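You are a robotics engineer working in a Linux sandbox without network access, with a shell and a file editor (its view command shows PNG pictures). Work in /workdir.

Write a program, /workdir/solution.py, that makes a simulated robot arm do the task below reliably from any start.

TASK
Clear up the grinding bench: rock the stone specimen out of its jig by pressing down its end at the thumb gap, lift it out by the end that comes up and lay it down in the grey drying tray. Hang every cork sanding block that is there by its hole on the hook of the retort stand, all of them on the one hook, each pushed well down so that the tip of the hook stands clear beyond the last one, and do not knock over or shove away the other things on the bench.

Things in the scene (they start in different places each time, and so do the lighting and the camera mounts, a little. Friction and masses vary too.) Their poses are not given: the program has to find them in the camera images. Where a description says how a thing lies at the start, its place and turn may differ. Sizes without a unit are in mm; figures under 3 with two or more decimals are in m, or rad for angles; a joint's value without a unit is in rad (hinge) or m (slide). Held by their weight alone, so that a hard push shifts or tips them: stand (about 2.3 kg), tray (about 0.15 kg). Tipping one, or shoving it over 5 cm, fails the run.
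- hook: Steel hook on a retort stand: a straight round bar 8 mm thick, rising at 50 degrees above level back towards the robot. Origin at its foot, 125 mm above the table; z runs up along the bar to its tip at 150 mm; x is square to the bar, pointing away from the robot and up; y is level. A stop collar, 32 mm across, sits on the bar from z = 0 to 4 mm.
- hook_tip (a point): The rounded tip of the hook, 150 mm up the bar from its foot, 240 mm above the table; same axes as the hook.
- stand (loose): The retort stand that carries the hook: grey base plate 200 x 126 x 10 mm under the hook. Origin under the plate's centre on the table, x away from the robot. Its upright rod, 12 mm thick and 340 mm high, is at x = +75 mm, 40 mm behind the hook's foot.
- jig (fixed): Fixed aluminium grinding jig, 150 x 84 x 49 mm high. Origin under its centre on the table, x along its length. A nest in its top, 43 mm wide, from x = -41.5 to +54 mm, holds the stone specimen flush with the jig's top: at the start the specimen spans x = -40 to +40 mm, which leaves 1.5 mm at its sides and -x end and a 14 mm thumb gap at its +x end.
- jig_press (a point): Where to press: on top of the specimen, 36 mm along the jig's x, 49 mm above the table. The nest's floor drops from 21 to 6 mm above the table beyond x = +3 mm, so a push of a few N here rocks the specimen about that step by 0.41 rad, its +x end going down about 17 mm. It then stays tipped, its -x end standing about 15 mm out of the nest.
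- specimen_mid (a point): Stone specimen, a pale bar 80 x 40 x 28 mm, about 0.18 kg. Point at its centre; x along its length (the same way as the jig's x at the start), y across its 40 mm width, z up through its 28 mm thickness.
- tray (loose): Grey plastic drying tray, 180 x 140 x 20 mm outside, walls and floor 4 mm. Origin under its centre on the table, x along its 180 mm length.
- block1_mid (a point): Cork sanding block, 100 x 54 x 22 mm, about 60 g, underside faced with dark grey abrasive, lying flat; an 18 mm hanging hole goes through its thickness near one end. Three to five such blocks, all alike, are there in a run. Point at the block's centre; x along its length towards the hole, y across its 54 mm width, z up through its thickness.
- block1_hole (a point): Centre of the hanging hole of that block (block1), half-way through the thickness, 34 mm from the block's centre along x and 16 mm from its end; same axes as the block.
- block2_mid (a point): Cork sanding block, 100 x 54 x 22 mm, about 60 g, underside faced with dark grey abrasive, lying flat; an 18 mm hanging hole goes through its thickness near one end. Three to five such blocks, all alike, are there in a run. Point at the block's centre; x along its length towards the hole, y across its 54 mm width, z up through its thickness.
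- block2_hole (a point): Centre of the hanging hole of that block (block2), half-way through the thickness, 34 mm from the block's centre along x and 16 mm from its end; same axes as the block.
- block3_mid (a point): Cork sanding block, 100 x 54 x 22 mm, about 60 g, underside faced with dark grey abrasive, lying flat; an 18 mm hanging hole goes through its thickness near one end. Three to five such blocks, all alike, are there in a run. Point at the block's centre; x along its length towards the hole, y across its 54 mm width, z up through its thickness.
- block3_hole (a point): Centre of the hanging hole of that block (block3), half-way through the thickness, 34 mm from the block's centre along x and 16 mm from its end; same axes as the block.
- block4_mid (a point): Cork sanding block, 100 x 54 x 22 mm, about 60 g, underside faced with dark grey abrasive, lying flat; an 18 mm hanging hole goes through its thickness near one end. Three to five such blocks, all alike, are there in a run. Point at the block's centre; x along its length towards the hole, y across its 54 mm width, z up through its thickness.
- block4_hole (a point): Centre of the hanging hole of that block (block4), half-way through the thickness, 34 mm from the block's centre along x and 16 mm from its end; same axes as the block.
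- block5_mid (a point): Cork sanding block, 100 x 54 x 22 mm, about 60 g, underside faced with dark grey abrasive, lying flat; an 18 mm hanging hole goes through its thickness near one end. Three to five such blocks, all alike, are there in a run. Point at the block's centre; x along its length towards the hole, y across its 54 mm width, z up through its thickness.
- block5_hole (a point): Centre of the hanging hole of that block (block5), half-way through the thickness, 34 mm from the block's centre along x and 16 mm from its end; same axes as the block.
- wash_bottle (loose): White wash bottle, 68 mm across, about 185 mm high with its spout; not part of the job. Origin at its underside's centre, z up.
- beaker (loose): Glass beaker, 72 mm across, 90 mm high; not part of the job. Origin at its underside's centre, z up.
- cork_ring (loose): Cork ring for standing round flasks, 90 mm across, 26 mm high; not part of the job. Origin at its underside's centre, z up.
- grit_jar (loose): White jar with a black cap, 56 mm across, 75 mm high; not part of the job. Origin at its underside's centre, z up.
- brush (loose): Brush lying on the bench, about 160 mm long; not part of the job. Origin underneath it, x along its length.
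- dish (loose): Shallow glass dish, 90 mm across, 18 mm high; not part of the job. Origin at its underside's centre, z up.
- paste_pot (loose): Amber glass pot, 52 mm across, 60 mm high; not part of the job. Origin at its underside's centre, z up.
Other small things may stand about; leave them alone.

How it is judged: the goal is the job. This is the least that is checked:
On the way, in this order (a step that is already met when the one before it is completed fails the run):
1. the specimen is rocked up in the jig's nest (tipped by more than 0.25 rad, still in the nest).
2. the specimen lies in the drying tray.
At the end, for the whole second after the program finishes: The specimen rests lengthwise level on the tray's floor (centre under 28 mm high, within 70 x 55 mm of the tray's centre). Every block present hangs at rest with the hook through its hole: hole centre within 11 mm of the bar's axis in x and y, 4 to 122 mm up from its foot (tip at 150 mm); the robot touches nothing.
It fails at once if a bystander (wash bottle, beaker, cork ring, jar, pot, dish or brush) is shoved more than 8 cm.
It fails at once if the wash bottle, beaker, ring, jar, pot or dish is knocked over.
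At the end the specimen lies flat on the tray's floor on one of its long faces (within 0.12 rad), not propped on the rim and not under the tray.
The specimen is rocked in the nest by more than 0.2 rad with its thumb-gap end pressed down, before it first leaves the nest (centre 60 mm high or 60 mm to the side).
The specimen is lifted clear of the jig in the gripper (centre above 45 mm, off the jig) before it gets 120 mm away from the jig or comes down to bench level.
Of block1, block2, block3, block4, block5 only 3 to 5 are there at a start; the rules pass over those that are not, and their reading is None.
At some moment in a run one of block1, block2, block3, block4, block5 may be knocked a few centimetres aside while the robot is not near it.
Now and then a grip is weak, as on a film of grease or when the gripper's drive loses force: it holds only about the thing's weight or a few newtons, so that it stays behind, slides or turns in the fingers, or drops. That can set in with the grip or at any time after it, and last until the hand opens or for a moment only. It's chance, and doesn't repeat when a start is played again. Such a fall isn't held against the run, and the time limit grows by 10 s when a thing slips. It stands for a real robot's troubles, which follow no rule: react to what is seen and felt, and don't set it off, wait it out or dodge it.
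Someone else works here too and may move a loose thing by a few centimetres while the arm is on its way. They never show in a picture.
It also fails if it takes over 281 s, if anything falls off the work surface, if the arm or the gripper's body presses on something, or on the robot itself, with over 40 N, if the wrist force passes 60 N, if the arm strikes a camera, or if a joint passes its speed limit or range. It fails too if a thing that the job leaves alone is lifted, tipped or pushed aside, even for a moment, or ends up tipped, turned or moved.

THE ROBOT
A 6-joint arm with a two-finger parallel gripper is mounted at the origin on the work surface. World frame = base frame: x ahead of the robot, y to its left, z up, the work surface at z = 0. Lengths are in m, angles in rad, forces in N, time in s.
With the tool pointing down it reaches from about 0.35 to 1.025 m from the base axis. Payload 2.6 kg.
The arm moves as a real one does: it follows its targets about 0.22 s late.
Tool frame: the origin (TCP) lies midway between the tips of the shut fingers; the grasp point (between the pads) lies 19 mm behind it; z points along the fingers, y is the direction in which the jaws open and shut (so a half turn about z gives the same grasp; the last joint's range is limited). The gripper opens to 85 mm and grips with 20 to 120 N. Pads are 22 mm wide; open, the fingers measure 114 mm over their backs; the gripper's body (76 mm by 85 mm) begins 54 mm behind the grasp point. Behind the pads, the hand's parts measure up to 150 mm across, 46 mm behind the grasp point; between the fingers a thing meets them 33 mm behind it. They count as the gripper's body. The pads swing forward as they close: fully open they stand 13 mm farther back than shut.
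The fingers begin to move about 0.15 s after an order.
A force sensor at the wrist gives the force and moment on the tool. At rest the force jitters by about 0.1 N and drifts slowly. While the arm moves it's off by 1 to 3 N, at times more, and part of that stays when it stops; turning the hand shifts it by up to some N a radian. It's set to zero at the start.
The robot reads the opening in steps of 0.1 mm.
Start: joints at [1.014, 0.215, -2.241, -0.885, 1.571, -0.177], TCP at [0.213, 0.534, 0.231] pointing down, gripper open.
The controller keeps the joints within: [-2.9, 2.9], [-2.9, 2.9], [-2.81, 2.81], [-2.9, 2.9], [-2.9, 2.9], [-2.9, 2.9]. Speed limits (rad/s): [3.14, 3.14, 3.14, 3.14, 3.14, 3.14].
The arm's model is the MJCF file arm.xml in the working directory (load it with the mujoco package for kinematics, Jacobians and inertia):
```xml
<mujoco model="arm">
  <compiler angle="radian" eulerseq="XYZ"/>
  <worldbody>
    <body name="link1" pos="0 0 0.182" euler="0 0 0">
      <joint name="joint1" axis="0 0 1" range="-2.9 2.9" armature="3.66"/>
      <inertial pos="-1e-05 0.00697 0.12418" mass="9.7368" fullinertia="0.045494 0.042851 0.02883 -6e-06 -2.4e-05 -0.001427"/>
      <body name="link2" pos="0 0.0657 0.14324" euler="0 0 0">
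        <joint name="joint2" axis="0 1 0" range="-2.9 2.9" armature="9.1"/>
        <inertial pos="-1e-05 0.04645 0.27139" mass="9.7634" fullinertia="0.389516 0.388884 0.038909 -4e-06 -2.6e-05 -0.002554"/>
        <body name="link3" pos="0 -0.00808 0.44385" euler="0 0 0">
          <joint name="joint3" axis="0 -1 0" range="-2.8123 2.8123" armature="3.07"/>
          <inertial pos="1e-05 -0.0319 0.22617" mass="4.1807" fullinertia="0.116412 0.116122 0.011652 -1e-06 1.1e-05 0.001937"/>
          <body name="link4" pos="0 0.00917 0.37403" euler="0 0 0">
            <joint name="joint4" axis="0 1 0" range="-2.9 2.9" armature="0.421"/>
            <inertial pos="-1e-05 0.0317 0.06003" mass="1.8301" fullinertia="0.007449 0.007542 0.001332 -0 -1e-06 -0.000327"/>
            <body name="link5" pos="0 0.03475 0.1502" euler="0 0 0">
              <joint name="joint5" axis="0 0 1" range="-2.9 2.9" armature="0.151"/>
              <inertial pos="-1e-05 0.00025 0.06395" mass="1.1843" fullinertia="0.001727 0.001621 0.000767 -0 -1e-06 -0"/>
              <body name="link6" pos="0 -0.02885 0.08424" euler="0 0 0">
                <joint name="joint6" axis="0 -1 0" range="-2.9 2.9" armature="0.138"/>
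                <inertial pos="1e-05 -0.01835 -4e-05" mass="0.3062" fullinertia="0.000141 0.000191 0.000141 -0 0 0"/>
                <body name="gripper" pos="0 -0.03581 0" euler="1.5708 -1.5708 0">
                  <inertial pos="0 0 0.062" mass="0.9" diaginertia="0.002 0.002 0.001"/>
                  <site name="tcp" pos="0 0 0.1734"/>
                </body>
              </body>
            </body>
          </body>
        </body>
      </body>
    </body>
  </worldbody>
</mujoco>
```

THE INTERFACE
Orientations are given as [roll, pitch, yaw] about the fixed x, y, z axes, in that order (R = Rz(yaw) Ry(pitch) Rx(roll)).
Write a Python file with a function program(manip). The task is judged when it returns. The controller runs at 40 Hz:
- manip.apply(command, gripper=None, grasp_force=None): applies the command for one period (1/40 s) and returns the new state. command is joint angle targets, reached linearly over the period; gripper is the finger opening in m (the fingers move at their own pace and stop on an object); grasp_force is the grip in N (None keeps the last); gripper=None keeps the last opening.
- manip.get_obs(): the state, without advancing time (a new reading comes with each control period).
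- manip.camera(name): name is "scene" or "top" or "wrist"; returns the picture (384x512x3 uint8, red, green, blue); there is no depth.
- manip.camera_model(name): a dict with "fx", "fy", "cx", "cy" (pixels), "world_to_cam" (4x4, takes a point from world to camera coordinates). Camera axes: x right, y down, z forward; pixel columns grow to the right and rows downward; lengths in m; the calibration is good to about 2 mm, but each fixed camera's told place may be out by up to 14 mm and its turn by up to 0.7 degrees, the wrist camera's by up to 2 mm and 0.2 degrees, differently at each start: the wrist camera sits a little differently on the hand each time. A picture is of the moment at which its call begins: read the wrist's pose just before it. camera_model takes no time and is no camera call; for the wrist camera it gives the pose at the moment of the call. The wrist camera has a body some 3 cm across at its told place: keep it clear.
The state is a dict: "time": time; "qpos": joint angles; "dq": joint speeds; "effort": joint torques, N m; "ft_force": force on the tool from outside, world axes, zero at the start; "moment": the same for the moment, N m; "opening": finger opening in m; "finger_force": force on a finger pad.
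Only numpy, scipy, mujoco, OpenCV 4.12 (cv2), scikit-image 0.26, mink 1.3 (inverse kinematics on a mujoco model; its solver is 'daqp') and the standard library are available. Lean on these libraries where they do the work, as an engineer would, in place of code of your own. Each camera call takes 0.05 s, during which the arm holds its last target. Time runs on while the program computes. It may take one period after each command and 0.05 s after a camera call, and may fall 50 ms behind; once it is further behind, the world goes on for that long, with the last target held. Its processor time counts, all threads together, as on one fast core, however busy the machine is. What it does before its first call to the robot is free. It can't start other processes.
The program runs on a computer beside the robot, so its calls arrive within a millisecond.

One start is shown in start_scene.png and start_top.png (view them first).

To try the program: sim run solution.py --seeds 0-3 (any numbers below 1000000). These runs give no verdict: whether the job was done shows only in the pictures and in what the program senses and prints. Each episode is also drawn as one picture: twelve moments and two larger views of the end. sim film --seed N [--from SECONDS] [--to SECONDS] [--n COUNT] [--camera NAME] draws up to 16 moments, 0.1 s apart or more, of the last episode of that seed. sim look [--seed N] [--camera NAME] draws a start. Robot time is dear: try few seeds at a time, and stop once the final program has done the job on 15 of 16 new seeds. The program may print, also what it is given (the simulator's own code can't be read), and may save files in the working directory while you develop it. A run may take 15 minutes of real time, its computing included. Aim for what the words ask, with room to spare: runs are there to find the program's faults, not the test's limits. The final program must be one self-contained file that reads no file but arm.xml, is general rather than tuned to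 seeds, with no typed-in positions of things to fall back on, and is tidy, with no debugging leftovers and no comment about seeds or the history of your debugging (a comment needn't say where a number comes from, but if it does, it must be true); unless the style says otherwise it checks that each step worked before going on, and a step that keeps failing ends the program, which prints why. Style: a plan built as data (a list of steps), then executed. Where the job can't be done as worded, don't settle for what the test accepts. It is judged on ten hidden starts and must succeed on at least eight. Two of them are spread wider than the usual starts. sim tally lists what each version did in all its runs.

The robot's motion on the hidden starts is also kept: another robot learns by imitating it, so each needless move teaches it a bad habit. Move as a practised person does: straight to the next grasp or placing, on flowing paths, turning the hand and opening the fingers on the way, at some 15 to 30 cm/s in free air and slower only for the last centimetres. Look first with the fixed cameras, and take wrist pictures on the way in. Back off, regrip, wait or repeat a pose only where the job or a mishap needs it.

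View /workdir/start_scene.png

View /workdir/start_top.png

```bash
cd /workdir; ls -la; cat arm.xml; sim --help; nproc; python -V
```

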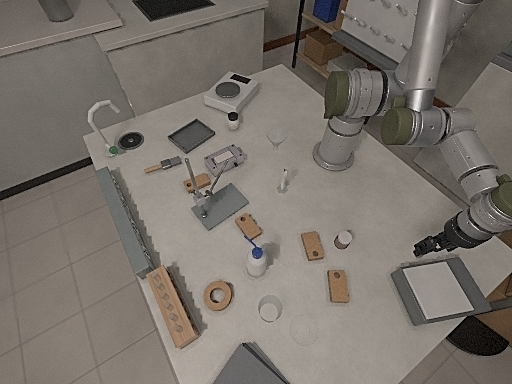

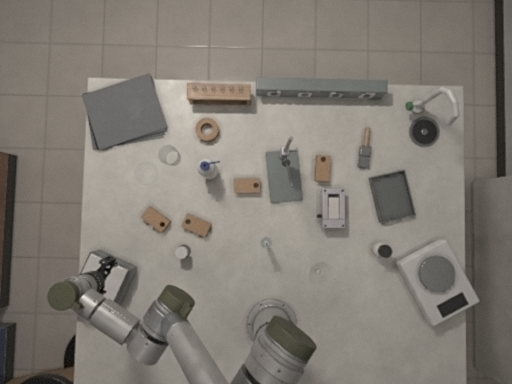

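```text
total 536
drwxr-xr-x  3 agent agent   4096 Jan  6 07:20 .
drwxr-xr-x 23 root  root    4096 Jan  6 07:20 ..
-rw-r--r--  1 agent agent   2092 Jan  1  1970 arm.xml
drwxr-xr-x  2 agent agent   4096 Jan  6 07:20 pics
-rw-r--r--  1 agent agent 293336 Jan  1  1970 start_scene.png
-rw-r--r--  1 agent agent 235805 Jan  1  1970 start_top.png
<mujoco model="arm">
  <compiler angle="radian" eulerseq="XYZ"/>
  <worldbody>
    <body name="link1" pos="0 0 0.182" euler="0 0 0">
      <joint name="joint1" axis="0 0 1" range="-2.9 2.9" armature="3.66"/>
      <inertial pos="-1e-05 0.00697 0.12418" mass="9.7368" fullinertia="0.045494 0.042851 0.02883 -6e-06 -2.4e-05 -0.001427"/>
      <body name="link2" pos="0 0.0657 0.14324" euler="0 0 0">
        <joint name="joint2" axis="0 1 0" range="-2.9 2.9" armature="9.1"/>
        <inertial pos="-1e-05 0.04645 0.27139" mass="9.7634" fullinertia="0.389516 0.388884 0.038909 -4e-06 -2.6e-05 -0.002554"/>
        <body name="link3" pos="0 -0.00808 0.44385" euler="0 0 0">
          <joint name="joint3" axis="0 -1 0" range="-2.8123 2.8123" armature="3.07"/>
          <inertial pos="1e-05 -0.0319 0.22617" mass="4.1807" fullinertia="0.116412 0.116122 0.011652 -1e-06 1.1e-05 0.001937"/>
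          <body name="link4" pos="0 0.00917 0.37403" euler="0 0 0">
            <joint name="joint4" axis="0 1 0" range="-2.9 2.9" armature="0.421"/>
            <inertial pos="-1e-05 0.0317 0.06003" mass="1.8301" fullinertia="0.007449 0.007542 0.001332 -0 -1e-06 -0.000327"/>
            <body name="link5" pos="0 0.03475 0.1502" euler="0 0 0">
              <joint name="joint5" axis="0 0 1" range="-2.9 2.9" armature="0.151"/>
              <inertial pos="-1e-05 0.00025 0.06395" mass="1.1843" fullinertia="0.001727 0.001621 0.000767 -0 -1e-06 -0"/>
              <body name="link6" pos="0 -0.02885 0.08424" euler="0 0 0">
                <joint name="joint6" axis="0 -1 0" range="-2.9 2.9" armature="0.138"/>
                <inertial pos="1e-05 -0.01835 -4e-05" mass="0.3062" fullinertia="0.000141 0.000191 0.000141 -0 0 0"/>
                <body name="gripper" pos="0 -0.03581 0" euler="1.5708 -1.5708 0">
                  <inertial pos="0 0 0.062" mass="0.9" diaginertia="0.002 0.002 0.001"/>
                  <site name="tcp" pos="0 0 0.1734"/>
                </body>
              </body>
            </body>
          </body>
        </body>
      </body>
    </body>
  </worldbody>
</mujoco>usage: sim [-h] {run,look,film,tally} ...

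positional arguments:
  {run,look,film,tally}

options:
  -h, --help            show this help message and exit
4
Python 3.13.15
```

```bash
cd /workdir; for c in run look film tally; do sim $c --help; done; ls pics; sim tally
```

```bash
cd /workdir; python -c "
import cv2
for n in ['top','scene']:
    im=cv2.imread(f'start_{n}.png'); print(im.shape)
    cv2.imwrite(f'/tmp/{n}.png',cv2.resize(im,None,fx=3,fy=3,interpolation=cv2.INTER_CUBIC))
"
```

```text
usage: sim run [-h] [--seeds SEEDS] [--film] program

positional arguments:
  program

options:
  -h, --help     show this help message and exit
  --seeds SEEDS
  --film
usage: sim look [-h] [--seed SEED] [--camera CAMERA]

options:
  -h, --help       show this help message and exit
  --seed SEED
  --camera CAMERA
usage: sim film [-h] [--seed SEED] [--from START] [--to STOP] [--n N]
                [--camera CAMERA]

options:
  -h, --help       show this help message and exit
  --seed SEED
  --from START
  --to STOP
  --n N
  --camera CAMERA
usage: sim tally [-h] [program]

positional arguments:
  program

options:
  -h, --help  show this help message and exit
no runs yet
```

```text
(384, 512, 3)
(384, 512, 3)
```

View /tmp/top.png

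View /tmp/scene.png

```bash
cd /workdir; time sim look --seed 1; sim look --seed 1 --camera wrist; sim look --seed 2 --camera top; ls -la pics
```

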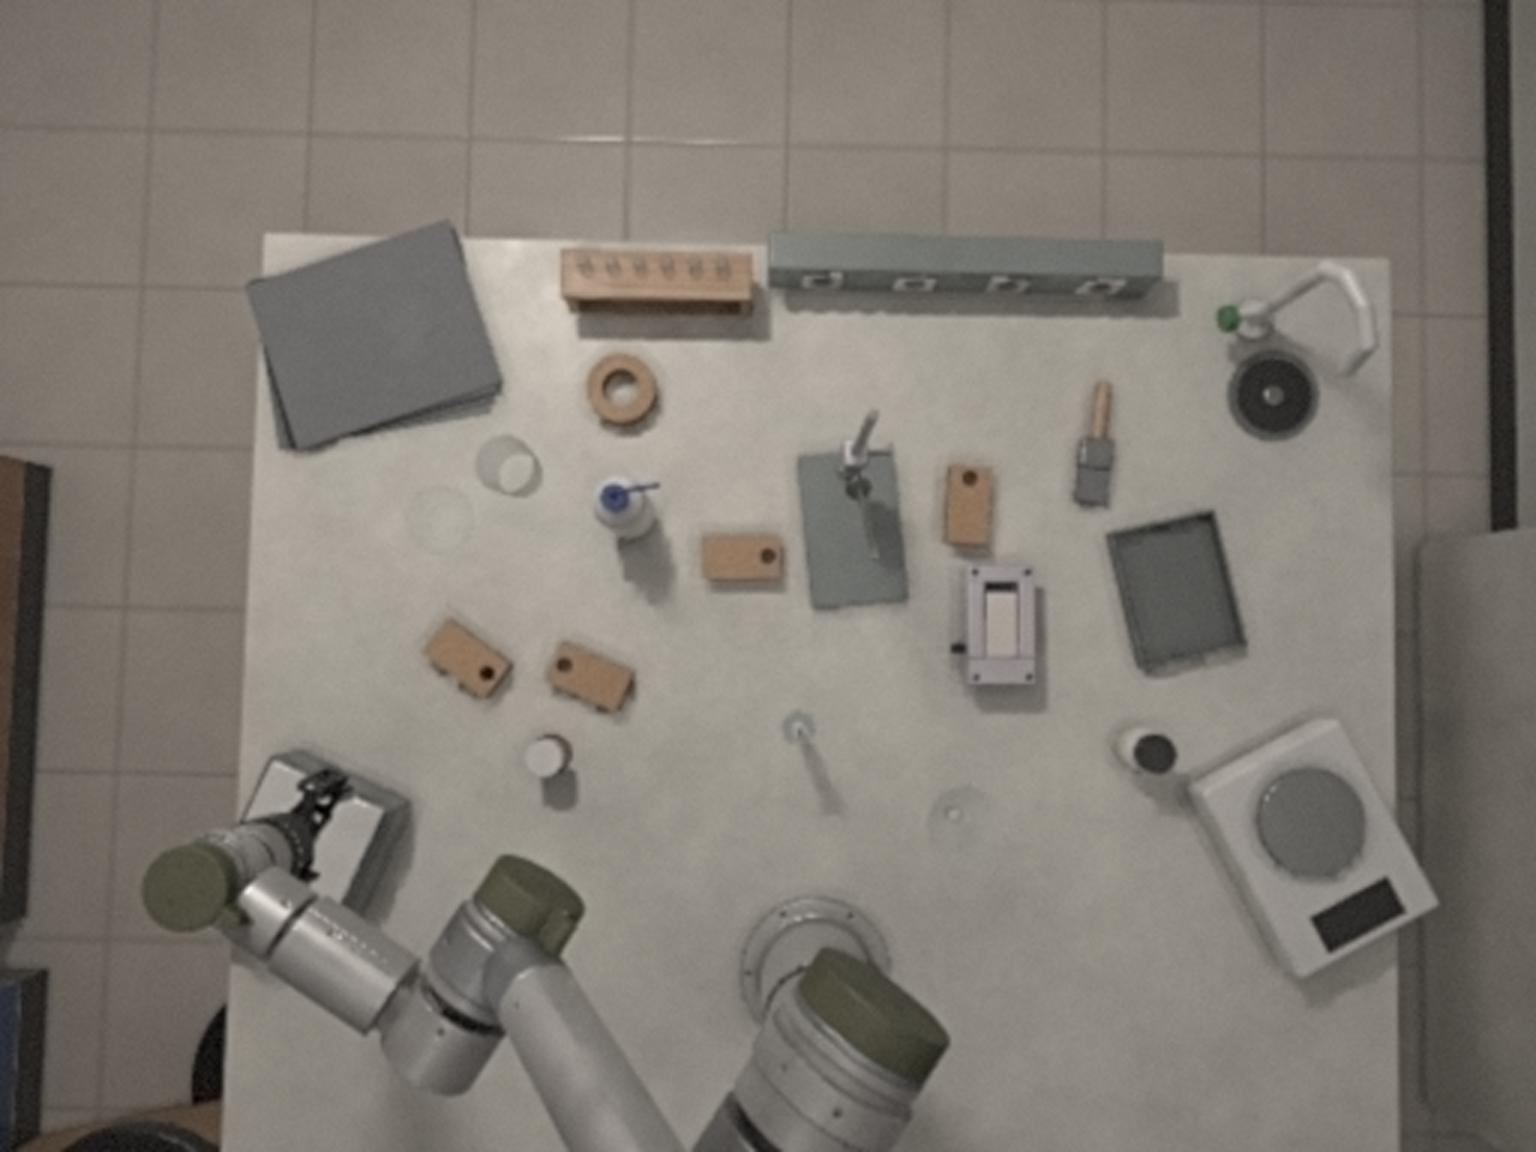

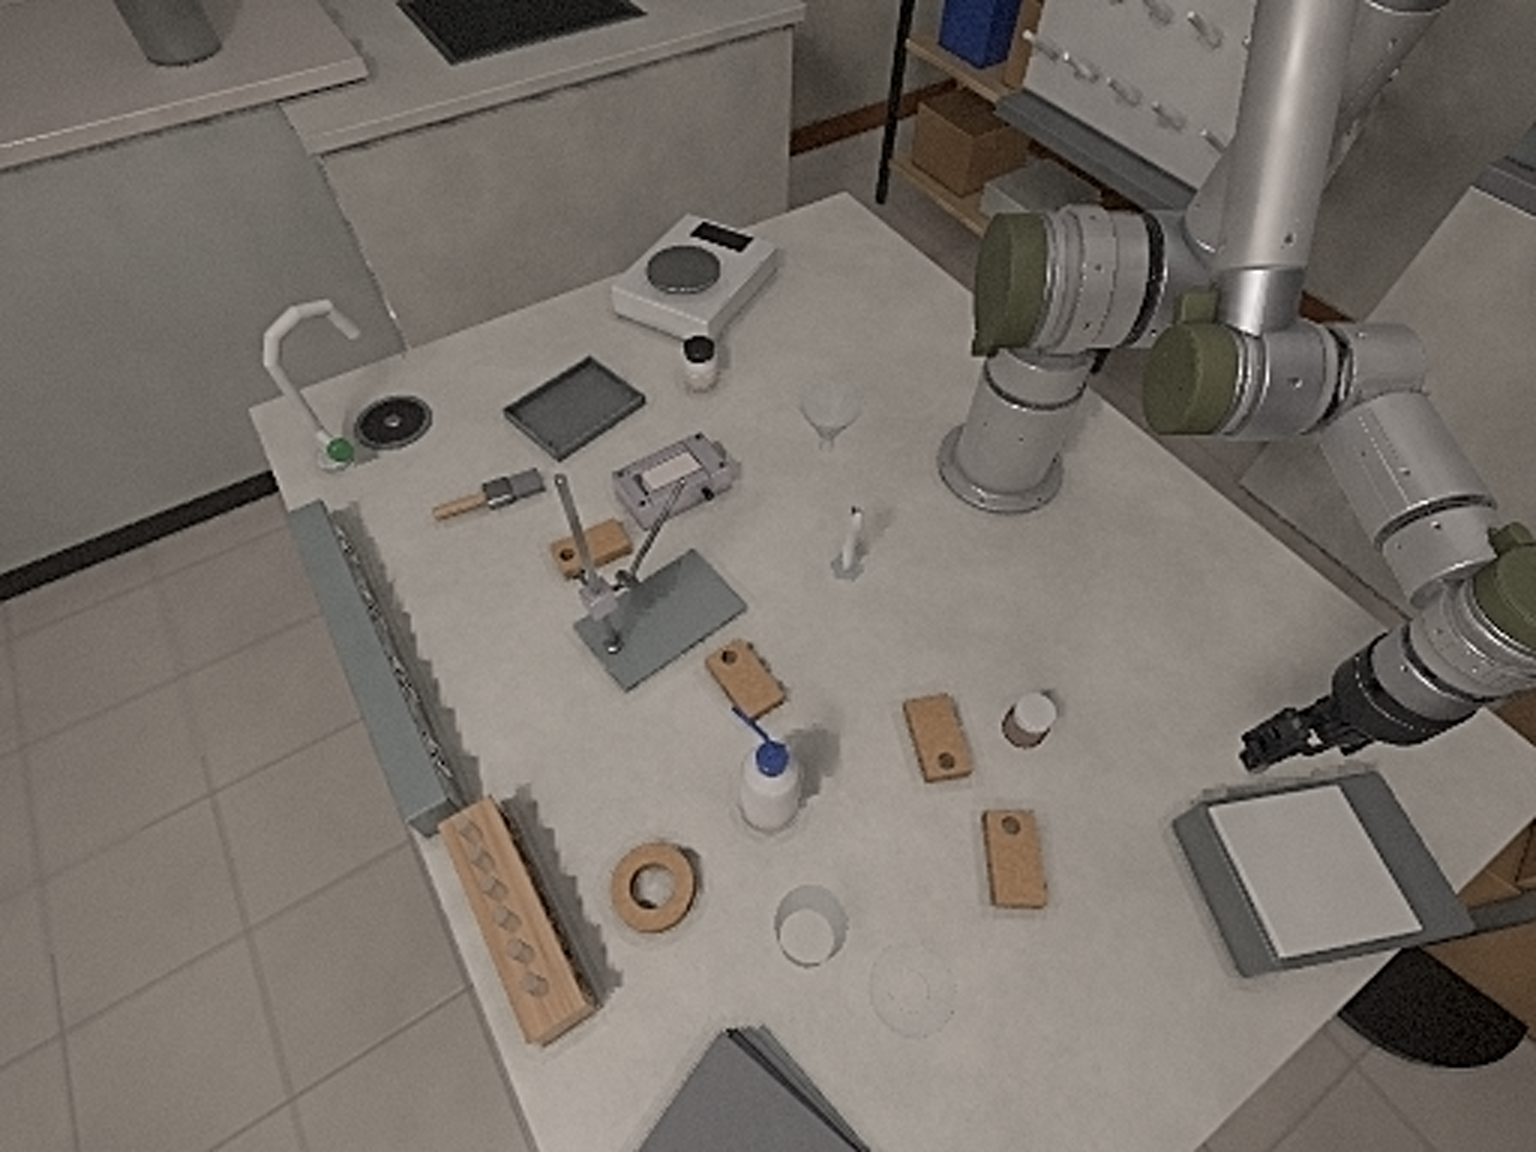

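```text
picture: /workdir/pics/look_1.png
picture: /workdir/pics/look_2.png
picture: /workdir/pics/look_3.png
total 792
drwxr-xr-x 2 agent agent   4096 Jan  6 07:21 .
drwxr-xr-x 3 agent agent   4096 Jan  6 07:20 ..
-rw-r--r-- 1 agent agent 302083 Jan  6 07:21 look_1.png
-rw-r--r-- 1 agent agent 254351 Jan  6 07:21 look_2.png
-rw-r--r-- 1 agent agent 237688 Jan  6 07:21 look_3.png

real	0m3.356s
user	0m0.036s
sys	0m0.004s
```

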